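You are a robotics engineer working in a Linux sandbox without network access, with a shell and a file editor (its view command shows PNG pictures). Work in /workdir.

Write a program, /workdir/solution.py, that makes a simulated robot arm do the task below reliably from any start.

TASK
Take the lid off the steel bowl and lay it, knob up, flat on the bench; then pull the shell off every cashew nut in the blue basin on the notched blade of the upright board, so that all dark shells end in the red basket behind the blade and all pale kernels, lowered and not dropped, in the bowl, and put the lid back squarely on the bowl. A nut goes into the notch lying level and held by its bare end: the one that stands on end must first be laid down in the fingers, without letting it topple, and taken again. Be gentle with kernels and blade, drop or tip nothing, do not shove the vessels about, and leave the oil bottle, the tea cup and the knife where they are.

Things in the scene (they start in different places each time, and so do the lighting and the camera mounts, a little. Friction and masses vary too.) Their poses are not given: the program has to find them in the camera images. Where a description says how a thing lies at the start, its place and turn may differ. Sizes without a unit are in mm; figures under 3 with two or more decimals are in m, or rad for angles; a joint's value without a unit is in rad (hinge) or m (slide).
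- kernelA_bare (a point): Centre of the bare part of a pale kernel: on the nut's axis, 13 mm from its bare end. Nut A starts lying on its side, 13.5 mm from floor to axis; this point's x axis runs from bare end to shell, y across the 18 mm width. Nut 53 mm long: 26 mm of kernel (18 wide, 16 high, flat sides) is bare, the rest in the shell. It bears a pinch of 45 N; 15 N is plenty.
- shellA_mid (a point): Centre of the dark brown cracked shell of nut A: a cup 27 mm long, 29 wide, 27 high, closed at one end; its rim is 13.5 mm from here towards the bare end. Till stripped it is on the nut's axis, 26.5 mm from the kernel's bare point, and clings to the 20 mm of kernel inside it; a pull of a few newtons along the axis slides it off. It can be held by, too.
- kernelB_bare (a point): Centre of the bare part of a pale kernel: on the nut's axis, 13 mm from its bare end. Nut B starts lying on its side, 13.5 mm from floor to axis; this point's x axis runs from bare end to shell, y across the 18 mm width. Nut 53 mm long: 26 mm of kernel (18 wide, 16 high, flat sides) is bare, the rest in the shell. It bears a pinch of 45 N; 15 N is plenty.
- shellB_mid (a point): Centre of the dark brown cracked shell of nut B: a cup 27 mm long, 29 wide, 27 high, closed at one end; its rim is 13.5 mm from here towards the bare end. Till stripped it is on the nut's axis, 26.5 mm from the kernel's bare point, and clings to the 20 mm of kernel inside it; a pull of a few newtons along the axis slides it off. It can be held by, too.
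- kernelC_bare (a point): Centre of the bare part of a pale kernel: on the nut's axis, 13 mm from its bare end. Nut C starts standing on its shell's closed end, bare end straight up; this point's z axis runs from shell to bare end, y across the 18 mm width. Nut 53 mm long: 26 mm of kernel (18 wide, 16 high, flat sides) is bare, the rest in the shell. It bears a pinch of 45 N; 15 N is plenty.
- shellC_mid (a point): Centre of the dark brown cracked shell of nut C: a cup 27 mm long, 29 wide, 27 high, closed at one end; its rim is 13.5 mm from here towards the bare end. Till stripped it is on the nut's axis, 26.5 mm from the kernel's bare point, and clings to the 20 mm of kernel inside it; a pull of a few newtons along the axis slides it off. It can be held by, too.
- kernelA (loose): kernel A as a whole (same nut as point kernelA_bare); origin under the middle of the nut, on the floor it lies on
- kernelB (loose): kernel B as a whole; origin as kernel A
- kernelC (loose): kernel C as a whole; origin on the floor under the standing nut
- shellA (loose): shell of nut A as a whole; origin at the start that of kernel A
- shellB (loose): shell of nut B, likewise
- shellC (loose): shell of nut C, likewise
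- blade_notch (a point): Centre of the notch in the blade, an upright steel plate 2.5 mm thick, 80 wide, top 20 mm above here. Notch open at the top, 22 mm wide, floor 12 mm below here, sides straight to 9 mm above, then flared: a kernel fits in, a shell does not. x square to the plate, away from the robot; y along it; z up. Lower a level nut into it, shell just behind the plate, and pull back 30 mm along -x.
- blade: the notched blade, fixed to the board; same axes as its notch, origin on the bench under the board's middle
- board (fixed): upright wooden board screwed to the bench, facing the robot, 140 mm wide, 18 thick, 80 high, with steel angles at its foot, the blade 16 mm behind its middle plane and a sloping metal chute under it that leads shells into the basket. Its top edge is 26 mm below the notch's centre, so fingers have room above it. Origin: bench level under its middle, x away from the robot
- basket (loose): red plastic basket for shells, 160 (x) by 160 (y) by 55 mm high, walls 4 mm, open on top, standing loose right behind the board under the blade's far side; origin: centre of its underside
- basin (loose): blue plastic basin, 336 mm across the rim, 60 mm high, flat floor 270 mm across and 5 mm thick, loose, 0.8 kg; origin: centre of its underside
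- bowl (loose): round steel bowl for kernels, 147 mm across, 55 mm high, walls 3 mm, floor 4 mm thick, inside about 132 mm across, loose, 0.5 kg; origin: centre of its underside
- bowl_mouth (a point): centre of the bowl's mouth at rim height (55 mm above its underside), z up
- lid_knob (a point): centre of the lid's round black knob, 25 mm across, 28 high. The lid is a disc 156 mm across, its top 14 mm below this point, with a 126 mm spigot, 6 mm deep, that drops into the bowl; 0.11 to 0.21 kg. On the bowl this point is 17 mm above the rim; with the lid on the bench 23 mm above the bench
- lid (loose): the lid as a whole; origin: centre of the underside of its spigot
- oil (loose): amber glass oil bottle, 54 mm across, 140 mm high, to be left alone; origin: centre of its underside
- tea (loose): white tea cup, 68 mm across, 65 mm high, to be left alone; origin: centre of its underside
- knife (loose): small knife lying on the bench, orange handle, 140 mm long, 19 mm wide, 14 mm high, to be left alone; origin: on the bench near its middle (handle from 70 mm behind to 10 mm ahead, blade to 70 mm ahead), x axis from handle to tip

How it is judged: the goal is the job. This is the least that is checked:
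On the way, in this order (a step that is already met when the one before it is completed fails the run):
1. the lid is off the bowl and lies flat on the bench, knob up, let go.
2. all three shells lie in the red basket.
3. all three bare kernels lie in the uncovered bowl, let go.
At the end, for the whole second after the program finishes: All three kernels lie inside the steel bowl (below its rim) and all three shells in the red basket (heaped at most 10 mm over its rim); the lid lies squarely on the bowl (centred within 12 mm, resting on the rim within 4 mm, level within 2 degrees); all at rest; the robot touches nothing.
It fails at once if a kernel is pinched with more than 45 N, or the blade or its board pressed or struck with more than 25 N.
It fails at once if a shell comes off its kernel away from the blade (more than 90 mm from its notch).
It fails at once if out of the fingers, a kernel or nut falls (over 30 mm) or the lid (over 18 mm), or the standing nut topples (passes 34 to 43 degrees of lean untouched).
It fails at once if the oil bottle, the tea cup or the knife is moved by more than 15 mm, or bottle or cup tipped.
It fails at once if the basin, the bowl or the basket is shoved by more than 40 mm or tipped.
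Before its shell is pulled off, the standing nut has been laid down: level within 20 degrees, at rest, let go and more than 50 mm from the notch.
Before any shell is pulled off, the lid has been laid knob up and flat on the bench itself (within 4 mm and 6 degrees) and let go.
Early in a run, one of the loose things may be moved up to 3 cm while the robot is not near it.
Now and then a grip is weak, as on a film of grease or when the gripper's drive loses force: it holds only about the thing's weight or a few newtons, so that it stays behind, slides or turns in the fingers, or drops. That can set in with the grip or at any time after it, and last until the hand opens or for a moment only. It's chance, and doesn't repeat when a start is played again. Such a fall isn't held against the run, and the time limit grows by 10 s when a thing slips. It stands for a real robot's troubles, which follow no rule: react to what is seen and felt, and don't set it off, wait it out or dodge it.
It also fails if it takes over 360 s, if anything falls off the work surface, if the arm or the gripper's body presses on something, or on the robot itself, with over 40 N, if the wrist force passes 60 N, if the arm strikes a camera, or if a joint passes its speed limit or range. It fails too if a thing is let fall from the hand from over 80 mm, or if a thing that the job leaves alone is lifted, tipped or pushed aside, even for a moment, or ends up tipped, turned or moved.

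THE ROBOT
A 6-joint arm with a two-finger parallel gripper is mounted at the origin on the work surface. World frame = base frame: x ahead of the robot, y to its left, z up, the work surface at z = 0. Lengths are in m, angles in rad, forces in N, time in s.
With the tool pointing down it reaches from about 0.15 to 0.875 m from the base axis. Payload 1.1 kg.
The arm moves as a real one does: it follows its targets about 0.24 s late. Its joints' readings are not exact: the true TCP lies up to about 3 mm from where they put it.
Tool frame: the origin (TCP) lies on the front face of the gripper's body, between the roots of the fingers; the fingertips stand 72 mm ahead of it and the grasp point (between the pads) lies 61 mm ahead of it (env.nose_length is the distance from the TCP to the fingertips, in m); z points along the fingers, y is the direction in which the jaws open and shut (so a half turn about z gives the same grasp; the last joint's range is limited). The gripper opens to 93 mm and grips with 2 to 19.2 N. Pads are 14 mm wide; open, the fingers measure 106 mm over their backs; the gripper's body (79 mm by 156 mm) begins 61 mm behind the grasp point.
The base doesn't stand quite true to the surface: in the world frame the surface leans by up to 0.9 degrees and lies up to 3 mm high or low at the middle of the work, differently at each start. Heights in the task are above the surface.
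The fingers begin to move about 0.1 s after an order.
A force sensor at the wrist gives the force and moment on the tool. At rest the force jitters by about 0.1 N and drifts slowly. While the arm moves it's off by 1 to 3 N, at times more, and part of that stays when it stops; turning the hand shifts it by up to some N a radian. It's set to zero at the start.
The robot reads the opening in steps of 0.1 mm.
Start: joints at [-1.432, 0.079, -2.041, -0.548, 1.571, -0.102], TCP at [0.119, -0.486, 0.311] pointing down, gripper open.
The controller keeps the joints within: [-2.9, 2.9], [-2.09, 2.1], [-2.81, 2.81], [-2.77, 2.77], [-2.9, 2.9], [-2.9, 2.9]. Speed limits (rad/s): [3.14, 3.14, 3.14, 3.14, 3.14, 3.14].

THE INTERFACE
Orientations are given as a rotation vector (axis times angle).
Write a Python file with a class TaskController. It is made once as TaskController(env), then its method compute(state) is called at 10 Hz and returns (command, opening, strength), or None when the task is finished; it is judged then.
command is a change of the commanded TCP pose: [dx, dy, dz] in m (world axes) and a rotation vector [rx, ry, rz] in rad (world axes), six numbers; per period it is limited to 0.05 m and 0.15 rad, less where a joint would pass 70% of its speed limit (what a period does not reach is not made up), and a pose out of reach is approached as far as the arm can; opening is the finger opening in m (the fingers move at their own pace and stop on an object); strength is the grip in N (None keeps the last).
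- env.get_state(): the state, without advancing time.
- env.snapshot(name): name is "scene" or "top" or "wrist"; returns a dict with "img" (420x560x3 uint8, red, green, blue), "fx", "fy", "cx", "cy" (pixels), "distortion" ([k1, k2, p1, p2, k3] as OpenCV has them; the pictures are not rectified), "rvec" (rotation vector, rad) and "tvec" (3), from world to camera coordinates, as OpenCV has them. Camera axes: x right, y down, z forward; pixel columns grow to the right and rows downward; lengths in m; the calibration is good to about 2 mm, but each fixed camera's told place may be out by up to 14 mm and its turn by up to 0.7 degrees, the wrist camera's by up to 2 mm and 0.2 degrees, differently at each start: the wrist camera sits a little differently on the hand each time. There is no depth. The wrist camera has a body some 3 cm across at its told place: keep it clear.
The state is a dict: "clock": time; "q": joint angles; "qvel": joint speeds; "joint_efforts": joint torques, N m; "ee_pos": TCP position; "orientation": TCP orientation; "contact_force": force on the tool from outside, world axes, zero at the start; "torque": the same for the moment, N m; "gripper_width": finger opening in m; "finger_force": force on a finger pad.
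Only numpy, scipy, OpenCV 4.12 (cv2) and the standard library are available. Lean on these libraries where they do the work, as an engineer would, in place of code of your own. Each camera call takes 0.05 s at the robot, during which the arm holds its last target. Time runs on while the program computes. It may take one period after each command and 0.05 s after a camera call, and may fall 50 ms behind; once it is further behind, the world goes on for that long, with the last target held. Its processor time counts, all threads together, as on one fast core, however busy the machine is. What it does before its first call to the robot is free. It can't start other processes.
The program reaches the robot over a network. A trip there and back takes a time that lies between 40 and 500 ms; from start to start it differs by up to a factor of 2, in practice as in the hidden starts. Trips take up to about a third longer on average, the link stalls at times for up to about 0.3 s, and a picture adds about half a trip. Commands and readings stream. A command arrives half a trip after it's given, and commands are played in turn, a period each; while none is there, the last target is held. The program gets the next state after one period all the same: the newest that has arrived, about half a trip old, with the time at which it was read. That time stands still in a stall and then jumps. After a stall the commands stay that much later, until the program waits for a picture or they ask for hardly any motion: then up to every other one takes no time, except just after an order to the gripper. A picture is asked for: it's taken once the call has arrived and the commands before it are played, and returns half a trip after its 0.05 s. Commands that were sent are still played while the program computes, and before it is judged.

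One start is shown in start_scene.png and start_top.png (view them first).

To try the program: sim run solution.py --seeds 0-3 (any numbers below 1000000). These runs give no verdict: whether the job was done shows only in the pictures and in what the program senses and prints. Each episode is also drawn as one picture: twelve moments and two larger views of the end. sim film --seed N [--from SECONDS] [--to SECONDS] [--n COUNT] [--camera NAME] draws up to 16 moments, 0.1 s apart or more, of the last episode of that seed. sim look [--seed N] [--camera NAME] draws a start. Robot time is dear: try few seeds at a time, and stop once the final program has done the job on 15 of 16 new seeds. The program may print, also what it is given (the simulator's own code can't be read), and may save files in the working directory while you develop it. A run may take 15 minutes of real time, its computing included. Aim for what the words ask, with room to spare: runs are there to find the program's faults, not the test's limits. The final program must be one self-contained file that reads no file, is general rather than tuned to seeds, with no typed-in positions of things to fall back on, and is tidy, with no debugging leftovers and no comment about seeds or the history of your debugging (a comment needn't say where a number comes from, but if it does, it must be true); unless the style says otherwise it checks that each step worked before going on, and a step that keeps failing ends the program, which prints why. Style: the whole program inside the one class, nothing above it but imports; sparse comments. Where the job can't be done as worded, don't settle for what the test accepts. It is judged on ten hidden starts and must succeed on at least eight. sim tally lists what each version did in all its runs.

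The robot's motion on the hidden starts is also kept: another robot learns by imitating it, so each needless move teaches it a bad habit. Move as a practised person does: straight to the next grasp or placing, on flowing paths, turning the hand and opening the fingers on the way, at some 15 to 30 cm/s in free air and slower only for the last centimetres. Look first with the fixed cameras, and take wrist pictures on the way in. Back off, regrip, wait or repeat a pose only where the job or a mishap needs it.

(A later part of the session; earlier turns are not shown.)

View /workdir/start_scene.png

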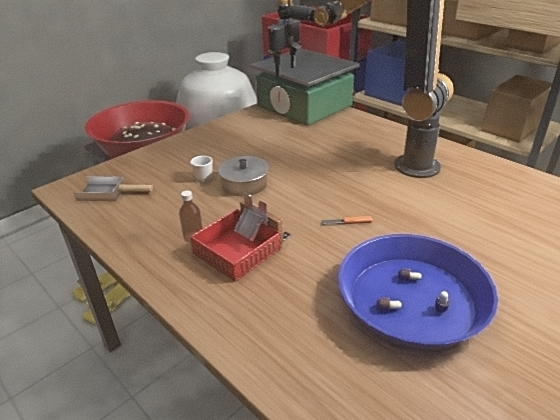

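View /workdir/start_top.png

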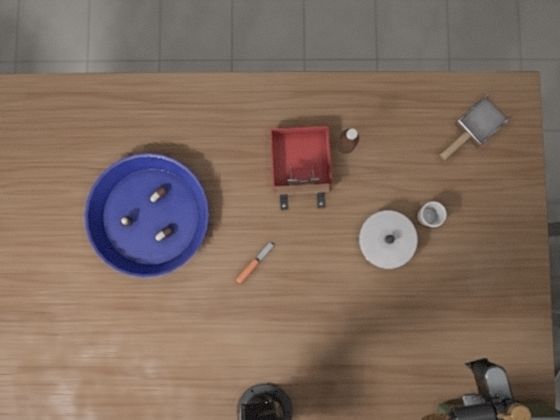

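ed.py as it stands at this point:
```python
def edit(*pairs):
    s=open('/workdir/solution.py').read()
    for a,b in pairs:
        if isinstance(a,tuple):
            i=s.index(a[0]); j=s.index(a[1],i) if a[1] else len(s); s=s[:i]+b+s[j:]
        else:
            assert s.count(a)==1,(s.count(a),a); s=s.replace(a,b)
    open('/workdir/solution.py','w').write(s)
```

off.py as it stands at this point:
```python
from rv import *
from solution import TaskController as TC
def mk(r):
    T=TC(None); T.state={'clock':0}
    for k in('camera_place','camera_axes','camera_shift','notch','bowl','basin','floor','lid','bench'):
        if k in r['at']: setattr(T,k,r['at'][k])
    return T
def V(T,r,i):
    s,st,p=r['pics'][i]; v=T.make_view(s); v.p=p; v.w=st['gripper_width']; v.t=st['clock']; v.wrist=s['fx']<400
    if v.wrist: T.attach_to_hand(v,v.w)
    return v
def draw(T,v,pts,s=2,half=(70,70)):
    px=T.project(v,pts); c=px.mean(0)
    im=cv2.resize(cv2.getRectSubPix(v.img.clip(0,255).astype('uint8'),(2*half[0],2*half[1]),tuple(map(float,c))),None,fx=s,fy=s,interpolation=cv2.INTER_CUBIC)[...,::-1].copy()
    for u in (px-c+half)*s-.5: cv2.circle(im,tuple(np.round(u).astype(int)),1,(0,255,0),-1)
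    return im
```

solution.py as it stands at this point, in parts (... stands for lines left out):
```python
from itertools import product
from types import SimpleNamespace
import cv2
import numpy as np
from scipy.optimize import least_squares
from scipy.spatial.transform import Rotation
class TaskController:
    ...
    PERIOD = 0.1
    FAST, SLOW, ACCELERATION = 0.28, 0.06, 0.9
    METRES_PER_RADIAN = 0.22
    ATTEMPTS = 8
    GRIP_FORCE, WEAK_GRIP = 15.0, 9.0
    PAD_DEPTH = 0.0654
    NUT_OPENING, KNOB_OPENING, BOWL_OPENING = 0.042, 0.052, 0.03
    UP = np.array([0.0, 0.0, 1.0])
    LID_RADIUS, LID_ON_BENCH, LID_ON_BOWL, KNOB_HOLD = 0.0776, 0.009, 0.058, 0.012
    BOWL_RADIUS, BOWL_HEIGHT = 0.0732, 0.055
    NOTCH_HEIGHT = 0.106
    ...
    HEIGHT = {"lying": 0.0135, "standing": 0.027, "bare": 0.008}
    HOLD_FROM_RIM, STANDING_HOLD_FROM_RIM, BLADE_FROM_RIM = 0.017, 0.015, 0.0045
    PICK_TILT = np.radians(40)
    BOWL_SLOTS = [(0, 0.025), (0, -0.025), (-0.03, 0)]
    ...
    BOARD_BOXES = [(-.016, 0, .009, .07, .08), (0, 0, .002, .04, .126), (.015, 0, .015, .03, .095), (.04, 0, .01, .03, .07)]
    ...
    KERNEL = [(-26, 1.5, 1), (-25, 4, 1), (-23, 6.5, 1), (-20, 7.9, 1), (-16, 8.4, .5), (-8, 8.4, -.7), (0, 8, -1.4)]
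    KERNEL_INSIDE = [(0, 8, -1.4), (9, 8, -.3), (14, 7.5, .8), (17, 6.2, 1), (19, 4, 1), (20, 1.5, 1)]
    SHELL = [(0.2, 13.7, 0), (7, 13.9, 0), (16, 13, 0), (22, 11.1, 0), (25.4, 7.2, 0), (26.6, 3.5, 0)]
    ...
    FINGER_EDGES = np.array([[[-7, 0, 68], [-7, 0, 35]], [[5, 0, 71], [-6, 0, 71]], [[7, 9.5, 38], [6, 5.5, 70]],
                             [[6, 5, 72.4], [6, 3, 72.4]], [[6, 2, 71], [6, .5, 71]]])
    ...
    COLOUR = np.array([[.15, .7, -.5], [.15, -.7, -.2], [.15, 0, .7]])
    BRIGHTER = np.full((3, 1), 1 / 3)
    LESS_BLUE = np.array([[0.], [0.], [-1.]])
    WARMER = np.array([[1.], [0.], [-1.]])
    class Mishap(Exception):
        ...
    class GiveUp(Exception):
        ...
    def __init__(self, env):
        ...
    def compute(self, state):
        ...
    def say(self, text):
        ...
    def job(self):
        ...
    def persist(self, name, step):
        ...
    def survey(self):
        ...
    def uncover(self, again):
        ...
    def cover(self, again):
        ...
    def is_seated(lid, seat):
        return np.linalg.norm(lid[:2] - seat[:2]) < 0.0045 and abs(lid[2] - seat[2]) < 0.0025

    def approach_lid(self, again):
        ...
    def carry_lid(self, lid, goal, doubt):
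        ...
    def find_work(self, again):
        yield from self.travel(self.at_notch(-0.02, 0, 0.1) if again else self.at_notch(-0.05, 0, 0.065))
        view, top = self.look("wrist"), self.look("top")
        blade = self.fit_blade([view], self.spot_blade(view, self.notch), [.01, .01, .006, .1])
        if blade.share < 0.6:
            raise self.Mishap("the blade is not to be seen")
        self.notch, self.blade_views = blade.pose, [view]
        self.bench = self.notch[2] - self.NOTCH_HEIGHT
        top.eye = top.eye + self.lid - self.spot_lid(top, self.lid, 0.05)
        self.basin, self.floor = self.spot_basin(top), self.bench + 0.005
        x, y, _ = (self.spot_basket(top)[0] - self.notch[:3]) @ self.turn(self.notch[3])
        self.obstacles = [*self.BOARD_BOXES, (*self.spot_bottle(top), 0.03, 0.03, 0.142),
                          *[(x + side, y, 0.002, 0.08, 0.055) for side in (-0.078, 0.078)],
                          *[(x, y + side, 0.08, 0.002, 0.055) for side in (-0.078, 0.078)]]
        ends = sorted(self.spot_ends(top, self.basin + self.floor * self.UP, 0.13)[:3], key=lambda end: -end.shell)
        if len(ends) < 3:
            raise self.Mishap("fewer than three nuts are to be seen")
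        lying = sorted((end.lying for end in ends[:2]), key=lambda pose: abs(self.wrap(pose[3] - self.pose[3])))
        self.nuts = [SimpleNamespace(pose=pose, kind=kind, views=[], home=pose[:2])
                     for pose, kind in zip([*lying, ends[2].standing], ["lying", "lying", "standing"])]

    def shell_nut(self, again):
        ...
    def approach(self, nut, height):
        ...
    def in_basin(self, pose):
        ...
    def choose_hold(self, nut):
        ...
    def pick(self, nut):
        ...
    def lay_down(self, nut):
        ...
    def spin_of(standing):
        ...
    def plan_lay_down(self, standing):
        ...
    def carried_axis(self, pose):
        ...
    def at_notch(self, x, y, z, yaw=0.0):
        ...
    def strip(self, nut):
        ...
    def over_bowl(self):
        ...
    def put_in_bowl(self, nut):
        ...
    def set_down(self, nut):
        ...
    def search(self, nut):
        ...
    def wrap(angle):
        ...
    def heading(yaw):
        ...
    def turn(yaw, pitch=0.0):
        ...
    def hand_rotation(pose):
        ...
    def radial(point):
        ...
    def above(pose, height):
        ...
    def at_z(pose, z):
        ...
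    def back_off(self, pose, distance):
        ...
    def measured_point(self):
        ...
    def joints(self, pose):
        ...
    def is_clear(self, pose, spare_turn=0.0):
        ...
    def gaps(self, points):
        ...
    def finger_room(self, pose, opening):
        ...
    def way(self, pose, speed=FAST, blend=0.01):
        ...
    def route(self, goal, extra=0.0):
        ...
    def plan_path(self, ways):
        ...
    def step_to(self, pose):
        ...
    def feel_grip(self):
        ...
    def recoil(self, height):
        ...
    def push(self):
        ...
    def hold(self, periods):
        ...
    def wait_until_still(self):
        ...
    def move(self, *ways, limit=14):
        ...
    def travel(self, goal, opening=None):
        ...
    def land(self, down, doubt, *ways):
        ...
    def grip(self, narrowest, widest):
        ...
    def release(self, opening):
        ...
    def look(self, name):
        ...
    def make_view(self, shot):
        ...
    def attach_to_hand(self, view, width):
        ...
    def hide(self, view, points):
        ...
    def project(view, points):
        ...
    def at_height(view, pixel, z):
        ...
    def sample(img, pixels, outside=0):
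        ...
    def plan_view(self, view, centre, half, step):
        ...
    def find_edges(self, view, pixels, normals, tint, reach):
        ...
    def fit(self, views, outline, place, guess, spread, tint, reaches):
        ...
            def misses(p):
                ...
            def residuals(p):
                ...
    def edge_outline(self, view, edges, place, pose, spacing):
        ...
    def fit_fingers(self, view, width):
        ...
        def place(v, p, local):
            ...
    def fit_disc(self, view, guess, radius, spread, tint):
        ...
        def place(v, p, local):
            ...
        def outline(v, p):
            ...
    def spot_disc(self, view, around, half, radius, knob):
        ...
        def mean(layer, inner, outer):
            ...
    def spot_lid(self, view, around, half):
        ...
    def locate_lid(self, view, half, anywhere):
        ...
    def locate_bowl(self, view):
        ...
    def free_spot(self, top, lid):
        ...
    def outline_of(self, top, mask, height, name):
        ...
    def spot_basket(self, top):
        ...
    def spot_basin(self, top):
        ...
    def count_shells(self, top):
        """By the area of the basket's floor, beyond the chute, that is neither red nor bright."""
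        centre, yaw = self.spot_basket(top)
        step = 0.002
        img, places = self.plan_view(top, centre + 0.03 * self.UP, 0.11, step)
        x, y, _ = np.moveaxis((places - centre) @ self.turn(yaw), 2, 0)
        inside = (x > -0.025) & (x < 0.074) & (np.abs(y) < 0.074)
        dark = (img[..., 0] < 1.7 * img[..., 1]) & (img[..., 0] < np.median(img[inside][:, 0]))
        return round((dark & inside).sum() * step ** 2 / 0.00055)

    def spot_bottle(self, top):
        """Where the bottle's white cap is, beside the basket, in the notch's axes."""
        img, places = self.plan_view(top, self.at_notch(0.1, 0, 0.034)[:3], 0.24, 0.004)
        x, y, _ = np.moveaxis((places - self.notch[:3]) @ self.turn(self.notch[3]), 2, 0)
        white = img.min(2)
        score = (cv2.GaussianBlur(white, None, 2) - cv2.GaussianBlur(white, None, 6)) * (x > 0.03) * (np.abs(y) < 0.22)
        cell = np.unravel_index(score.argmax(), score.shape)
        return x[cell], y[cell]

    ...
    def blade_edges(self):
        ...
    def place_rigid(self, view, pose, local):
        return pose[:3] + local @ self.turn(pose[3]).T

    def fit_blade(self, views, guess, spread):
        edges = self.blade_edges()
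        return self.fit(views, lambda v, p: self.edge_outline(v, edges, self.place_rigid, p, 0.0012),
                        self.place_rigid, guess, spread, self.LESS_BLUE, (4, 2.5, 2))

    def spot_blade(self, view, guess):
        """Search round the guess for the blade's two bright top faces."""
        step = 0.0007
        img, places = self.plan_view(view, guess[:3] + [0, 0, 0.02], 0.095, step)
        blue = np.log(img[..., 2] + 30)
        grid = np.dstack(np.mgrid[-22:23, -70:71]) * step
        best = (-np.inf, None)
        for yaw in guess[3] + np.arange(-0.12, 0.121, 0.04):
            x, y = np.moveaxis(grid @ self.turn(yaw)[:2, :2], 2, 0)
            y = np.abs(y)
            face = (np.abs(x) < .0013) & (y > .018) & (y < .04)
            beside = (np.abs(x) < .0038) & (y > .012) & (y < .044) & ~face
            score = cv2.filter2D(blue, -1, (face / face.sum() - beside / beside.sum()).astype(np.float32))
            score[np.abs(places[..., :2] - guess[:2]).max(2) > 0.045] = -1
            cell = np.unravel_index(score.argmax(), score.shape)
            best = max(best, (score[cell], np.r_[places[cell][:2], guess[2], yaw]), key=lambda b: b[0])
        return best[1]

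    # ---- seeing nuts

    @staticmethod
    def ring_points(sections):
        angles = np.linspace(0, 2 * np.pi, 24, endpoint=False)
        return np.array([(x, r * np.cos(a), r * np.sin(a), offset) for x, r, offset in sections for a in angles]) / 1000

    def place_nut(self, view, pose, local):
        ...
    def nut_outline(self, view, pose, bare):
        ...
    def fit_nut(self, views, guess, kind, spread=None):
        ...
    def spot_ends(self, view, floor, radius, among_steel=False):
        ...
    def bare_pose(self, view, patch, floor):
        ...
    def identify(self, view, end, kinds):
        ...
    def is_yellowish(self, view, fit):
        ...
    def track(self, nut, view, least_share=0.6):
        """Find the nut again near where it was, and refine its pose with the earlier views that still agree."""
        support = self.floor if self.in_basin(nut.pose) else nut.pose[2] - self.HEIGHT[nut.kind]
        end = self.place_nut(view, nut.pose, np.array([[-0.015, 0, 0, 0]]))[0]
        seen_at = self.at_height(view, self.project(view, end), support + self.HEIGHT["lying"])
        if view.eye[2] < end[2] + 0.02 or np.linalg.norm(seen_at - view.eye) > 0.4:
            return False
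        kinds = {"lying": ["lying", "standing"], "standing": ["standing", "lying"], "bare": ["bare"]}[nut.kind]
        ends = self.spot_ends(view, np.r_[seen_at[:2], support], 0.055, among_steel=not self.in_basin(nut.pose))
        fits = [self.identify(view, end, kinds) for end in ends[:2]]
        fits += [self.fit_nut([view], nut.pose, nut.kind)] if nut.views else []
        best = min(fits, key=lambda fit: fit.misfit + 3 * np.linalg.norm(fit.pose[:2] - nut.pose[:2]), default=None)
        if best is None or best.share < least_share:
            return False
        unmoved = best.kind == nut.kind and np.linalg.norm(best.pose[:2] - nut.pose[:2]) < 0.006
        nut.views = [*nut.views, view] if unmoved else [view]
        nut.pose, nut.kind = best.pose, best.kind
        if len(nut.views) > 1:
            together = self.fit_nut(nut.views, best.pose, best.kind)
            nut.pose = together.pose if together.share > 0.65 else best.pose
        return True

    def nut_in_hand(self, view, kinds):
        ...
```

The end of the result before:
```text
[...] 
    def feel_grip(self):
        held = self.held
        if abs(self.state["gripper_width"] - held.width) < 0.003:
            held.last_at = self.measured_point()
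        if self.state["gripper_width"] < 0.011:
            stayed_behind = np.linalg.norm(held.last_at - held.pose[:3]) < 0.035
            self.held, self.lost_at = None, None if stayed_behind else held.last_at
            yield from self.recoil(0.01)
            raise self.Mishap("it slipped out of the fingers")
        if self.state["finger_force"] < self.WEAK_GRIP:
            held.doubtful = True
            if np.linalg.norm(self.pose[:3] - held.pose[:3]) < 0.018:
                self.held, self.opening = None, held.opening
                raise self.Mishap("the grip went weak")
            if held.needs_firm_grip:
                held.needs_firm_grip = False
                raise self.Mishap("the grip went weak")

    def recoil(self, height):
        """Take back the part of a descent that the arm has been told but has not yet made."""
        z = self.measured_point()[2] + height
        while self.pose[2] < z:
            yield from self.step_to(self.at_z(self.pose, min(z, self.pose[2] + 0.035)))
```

```bash
cd /workdir; python3 - <<'E'
from ed import edit
edit((("    def spot_blade(","    # ---- seeing nuts"),'''    def locate_blade(self, view, guess):
        """Search round the guess for the blade's two bright top faces, and fit the likeliest places."""
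        step = 0.0007
        img, places = self.plan_view(view, guess[:3] + 0.02 * self.UP, 0.095, step)
        blue = np.log(img[..., 2].clip(np.median(img[..., 2]), None))
        grid = np.dstack(np.mgrid[-22:23, -70:71]) * step
        yaws, scores = guess[3] + np.linspace(-0.12, 0.12, 7), []
        for yaw in yaws:
            x, y = np.moveaxis(np.abs(grid @ self.turn(yaw)[:2, :2]), 2, 0)
            face = (x < .0013) & (y > .018) & (y < .04)
            beside = (x < .0038) & (y > .012) & (y < .044) & ~face
            scores.append(cv2.filter2D(blue, -1, (face / face.sum() - beside / beside.sum()).astype(np.float32)))
        score, yaw = np.max(scores, axis=0), yaws[np.argmax(scores, axis=0)]
        score[np.abs(places[..., :2] - guess[:2]).max(2) > 0.045] = -1
        fits = []
        while len(fits) < 8 and all(fit.share < 0.85 for fit in fits):
            cell = np.unravel_index(score.argmax(), score.shape)
            fits.append(self.fit_blade([view], [*places[cell][:2], guess[2], yaw[cell]], [.01, .01, .006, .1]))
            score[np.all(np.abs(places - places[cell]) < [0.004, 0.015, 1], axis=2)] = -1
        return max(fits, key=lambda fit: fit.share)

'''),
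("self.fit_blade([view], self.spot_blade(view, self.notch), [.01, .01, .006, .1])\n        if blade.share < 0.6:","self.locate_blade(view, self.notch)\n        if blade.share < 0.7:"),
("< 0.0045 and abs(lid[2] - seat[2]) < 0.0025","< 0.006 and abs(lid[2] - seat[2]) < 0.002"),
("        unmoved = best.kind == nut.kind and np.linalg.norm(best.pose[:2] - nut.pose[:2]) < 0.006\n",
'''        sight = (best.pose[:3] - view.eye) / np.linalg.norm(best.pose[:3] - view.eye)
        unmoved = best.kind == nut.kind and np.linalg.norm(np.cross(best.pose[:3] - nut.pose[:3], sight)) < 0.005
'''),
(("        dark = (img[..., 0] < 1.7","    def spot_bottle"),'''        redness = (img[..., 0] - img[..., 1])[inside]
        self.area = np.sum(redness < 0.55 * np.median(redness)) * step ** 2
        return round(np.sum(redness < 0.55 * np.median(redness)) * step ** 2 / 0.00065)

'''),
("By the area of the basket's floor, beyond the chute, that is neither red nor bright.","By the area of the basket's floor, beyond the chute, that is not red."),
)
E
python3 - <<'E'
from off import *
import time
for k in range(7):
    r=load(k);T=mk(r); print(T.count_shells(V(T,r,len(r['pics'])-1)),round(T.area*1e6),T.count_shells(V(T,r,0)),round(T.area*1e6))
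rng=np.random.default_rng(0)
for k in range(len(glob.glob('d/r_*'))):
    r=load(k);T=mk(r); ii=[i for i,p in enumerate(r['pics']) if p[0]['fx']>500]
    if len(ii)<2: continue
    v=V(T,r,ii[1]-1); o=[]; t=time.time()
    for j in range(6):
        g=np.r_[T.notch[:2]+rng.uniform(-.035,.035,2),.106,T.notch[3]+rng.uniform(-.06,.06)]
        f=T.locate_blade(v,g); o.append((round(float(np.linalg.norm((f.pose-T.notch)[:2])*1e3),1),round(float(f.share),2)))
    print(o,round((time.time()-t)/6,3))
E
```

```text
2 1588 0 0
2 1404 0 0
3 1812 0 0
3 1840 0 0
2 1324 0 0
2 1140 0 0
1 848 0 0
[(0.2, 1.0), (0.2, 1.0), (0.2, 1.0), (0.2, 1.0), (0.2, 1.0), (0.2, 1.0)] 0.039
[(0.2, 1.0), (0.2, 1.0), (0.2, 1.0), (0.2, 1.0), (0.2, 1.0), (0.2, 1.0)] 0.039
[(0.2, 0.85), (0.2, 0.87), (0.2, 0.86), (0.2, 0.87), (0.2, 0.86), (0.2, 0.86)] 0.039
[(0.0, 0.88), (0.0, 0.88), (0.0, 0.88), (0.0, 0.88), (0.0, 0.88), (0.0, 0.88)] 0.038
[(0.4, 0.98), (0.4, 0.98), (0.4, 0.98), (0.4, 0.98), (0.4, 0.98), (0.4, 0.98)] 0.037
[(0.2, 0.99), (0.2, 0.99), (0.2, 0.99), (0.2, 0.99), (0.2, 0.99), (0.2, 0.99)] 0.036
[(0.7, 0.99), (0.7, 0.98), (0.7, 0.99), (0.7, 0.99), (0.7, 0.99), (0.7, 0.99)] 0.036
[(0.1, 1.0), (0.1, 1.0), (0.1, 1.0), (0.1, 1.0), (0.1, 1.0), (0.1, 1.0)] 0.035
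[(0.2, 1.0), (0.2, 1.0), (0.2, 1.0), (0.2, 1.0), (0.2, 1.0), (0.2, 1.0)] 0.035
[(0.4, 0.98), (0.4, 0.98), (0.4, 0.98), (0.4, 0.98), (0.5, 0.98), (0.4, 0.98)] 0.036
[(0.0, 0.99), (0.0, 0.99), (0.1, 0.99), (0.0, 0.99), (0.1, 0.99), (0.1, 0.99)] 0.037
[(13.0, 0.22), (0.0, 0.97), (0.0, 0.97), (0.0, 0.97), (0.1, 0.98), (0.0, 0.98)] 0.043
[(0.0, 0.91), (0.0, 0.91), (0.0, 0.91), (0.0, 0.91), (0.0, 0.91), (0.0, 0.91)] 0.036
[(0.3, 0.91), (0.3, 0.91), (0.3, 0.91), (0.3, 0.91), (0.3, 0.91), (0.3, 0.91)] 0.036
[(11.3, 0.23), (0.1, 0.98), (0.1, 0.98), (0.1, 0.98), (0.1, 0.98), (0.1, 0.98)] 0.043
[(0.3, 0.93), (0.3, 0.93), (0.3, 0.93), (0.3, 0.93), (0.3, 0.93), (0.3, 0.93)] 0.035
[(0.2, 0.99), (0.2, 0.99), (0.2, 0.99), (0.2, 0.99), (0.2, 0.99), (0.2, 0.99)] 0.035
/workdir/solution.py:883: RuntimeWarning: divide by zero encountered in log
  blue = np.log(img[..., 2].clip(np.median(img[..., 2]), None))
```

```bash
cd /workdir; python3 - <<'E'
from ed import edit
edit(("clip(np.median(img[..., 2]), None))","clip(np.median(view.img[::8, ::8, 2]) + 1, None))"),("self.at_notch(-0.05, 0, 0.065)","self.at_notch(-0.035, 0, 0.065)"))
E
python3 - <<'E'
from off import *
out=[]
for k in range(7):
    r=load(k);T=mk(r); top=V(T,r,len(r['pics'])-1); c,yaw=T.spot_basket(top)
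    img,pl=T.plan_view(top,c+[0,0,.05],.1,.002); x,y,_=np.moveaxis((pl-c)@T.turn(yaw),2,0); ins=(x>-.025)&(x<.074)&(abs(y)<.074)
    red=np.log((img[...,0]+5)/(img[...,1]+5)); R_=img[...,0]
    f=np.minimum(red/np.median(red[ins]),R_/np.median(R_[ins]))
    print([int((ins&(g<t)).sum()*4) for g,t in((red/np.median(red[ins]),.6),(red/np.median(red[ins]),.75),(f,.6),(f,.7))])
    out.append(cv2.resize(np.vstack([img[...,::-1],np.dstack([(red/np.median(red[ins])*ins*200)]*3)]).clip(0,255).astype('uint8'),None,fx=2.4,fy=2.4))
cv2.imwrite('d/a.png',mos(out,7))
E
```

View /workdir/d/a.png

```text
[852, 1720, 1616, 2636]
[864, 1552, 1288, 2184]
[972, 1500, 1904, 2904]
[884, 1452, 1644, 2428]
[848, 1504, 1324, 2320]
[768, 1456, 884, 1728]
[328, 772, 968, 2228]
```

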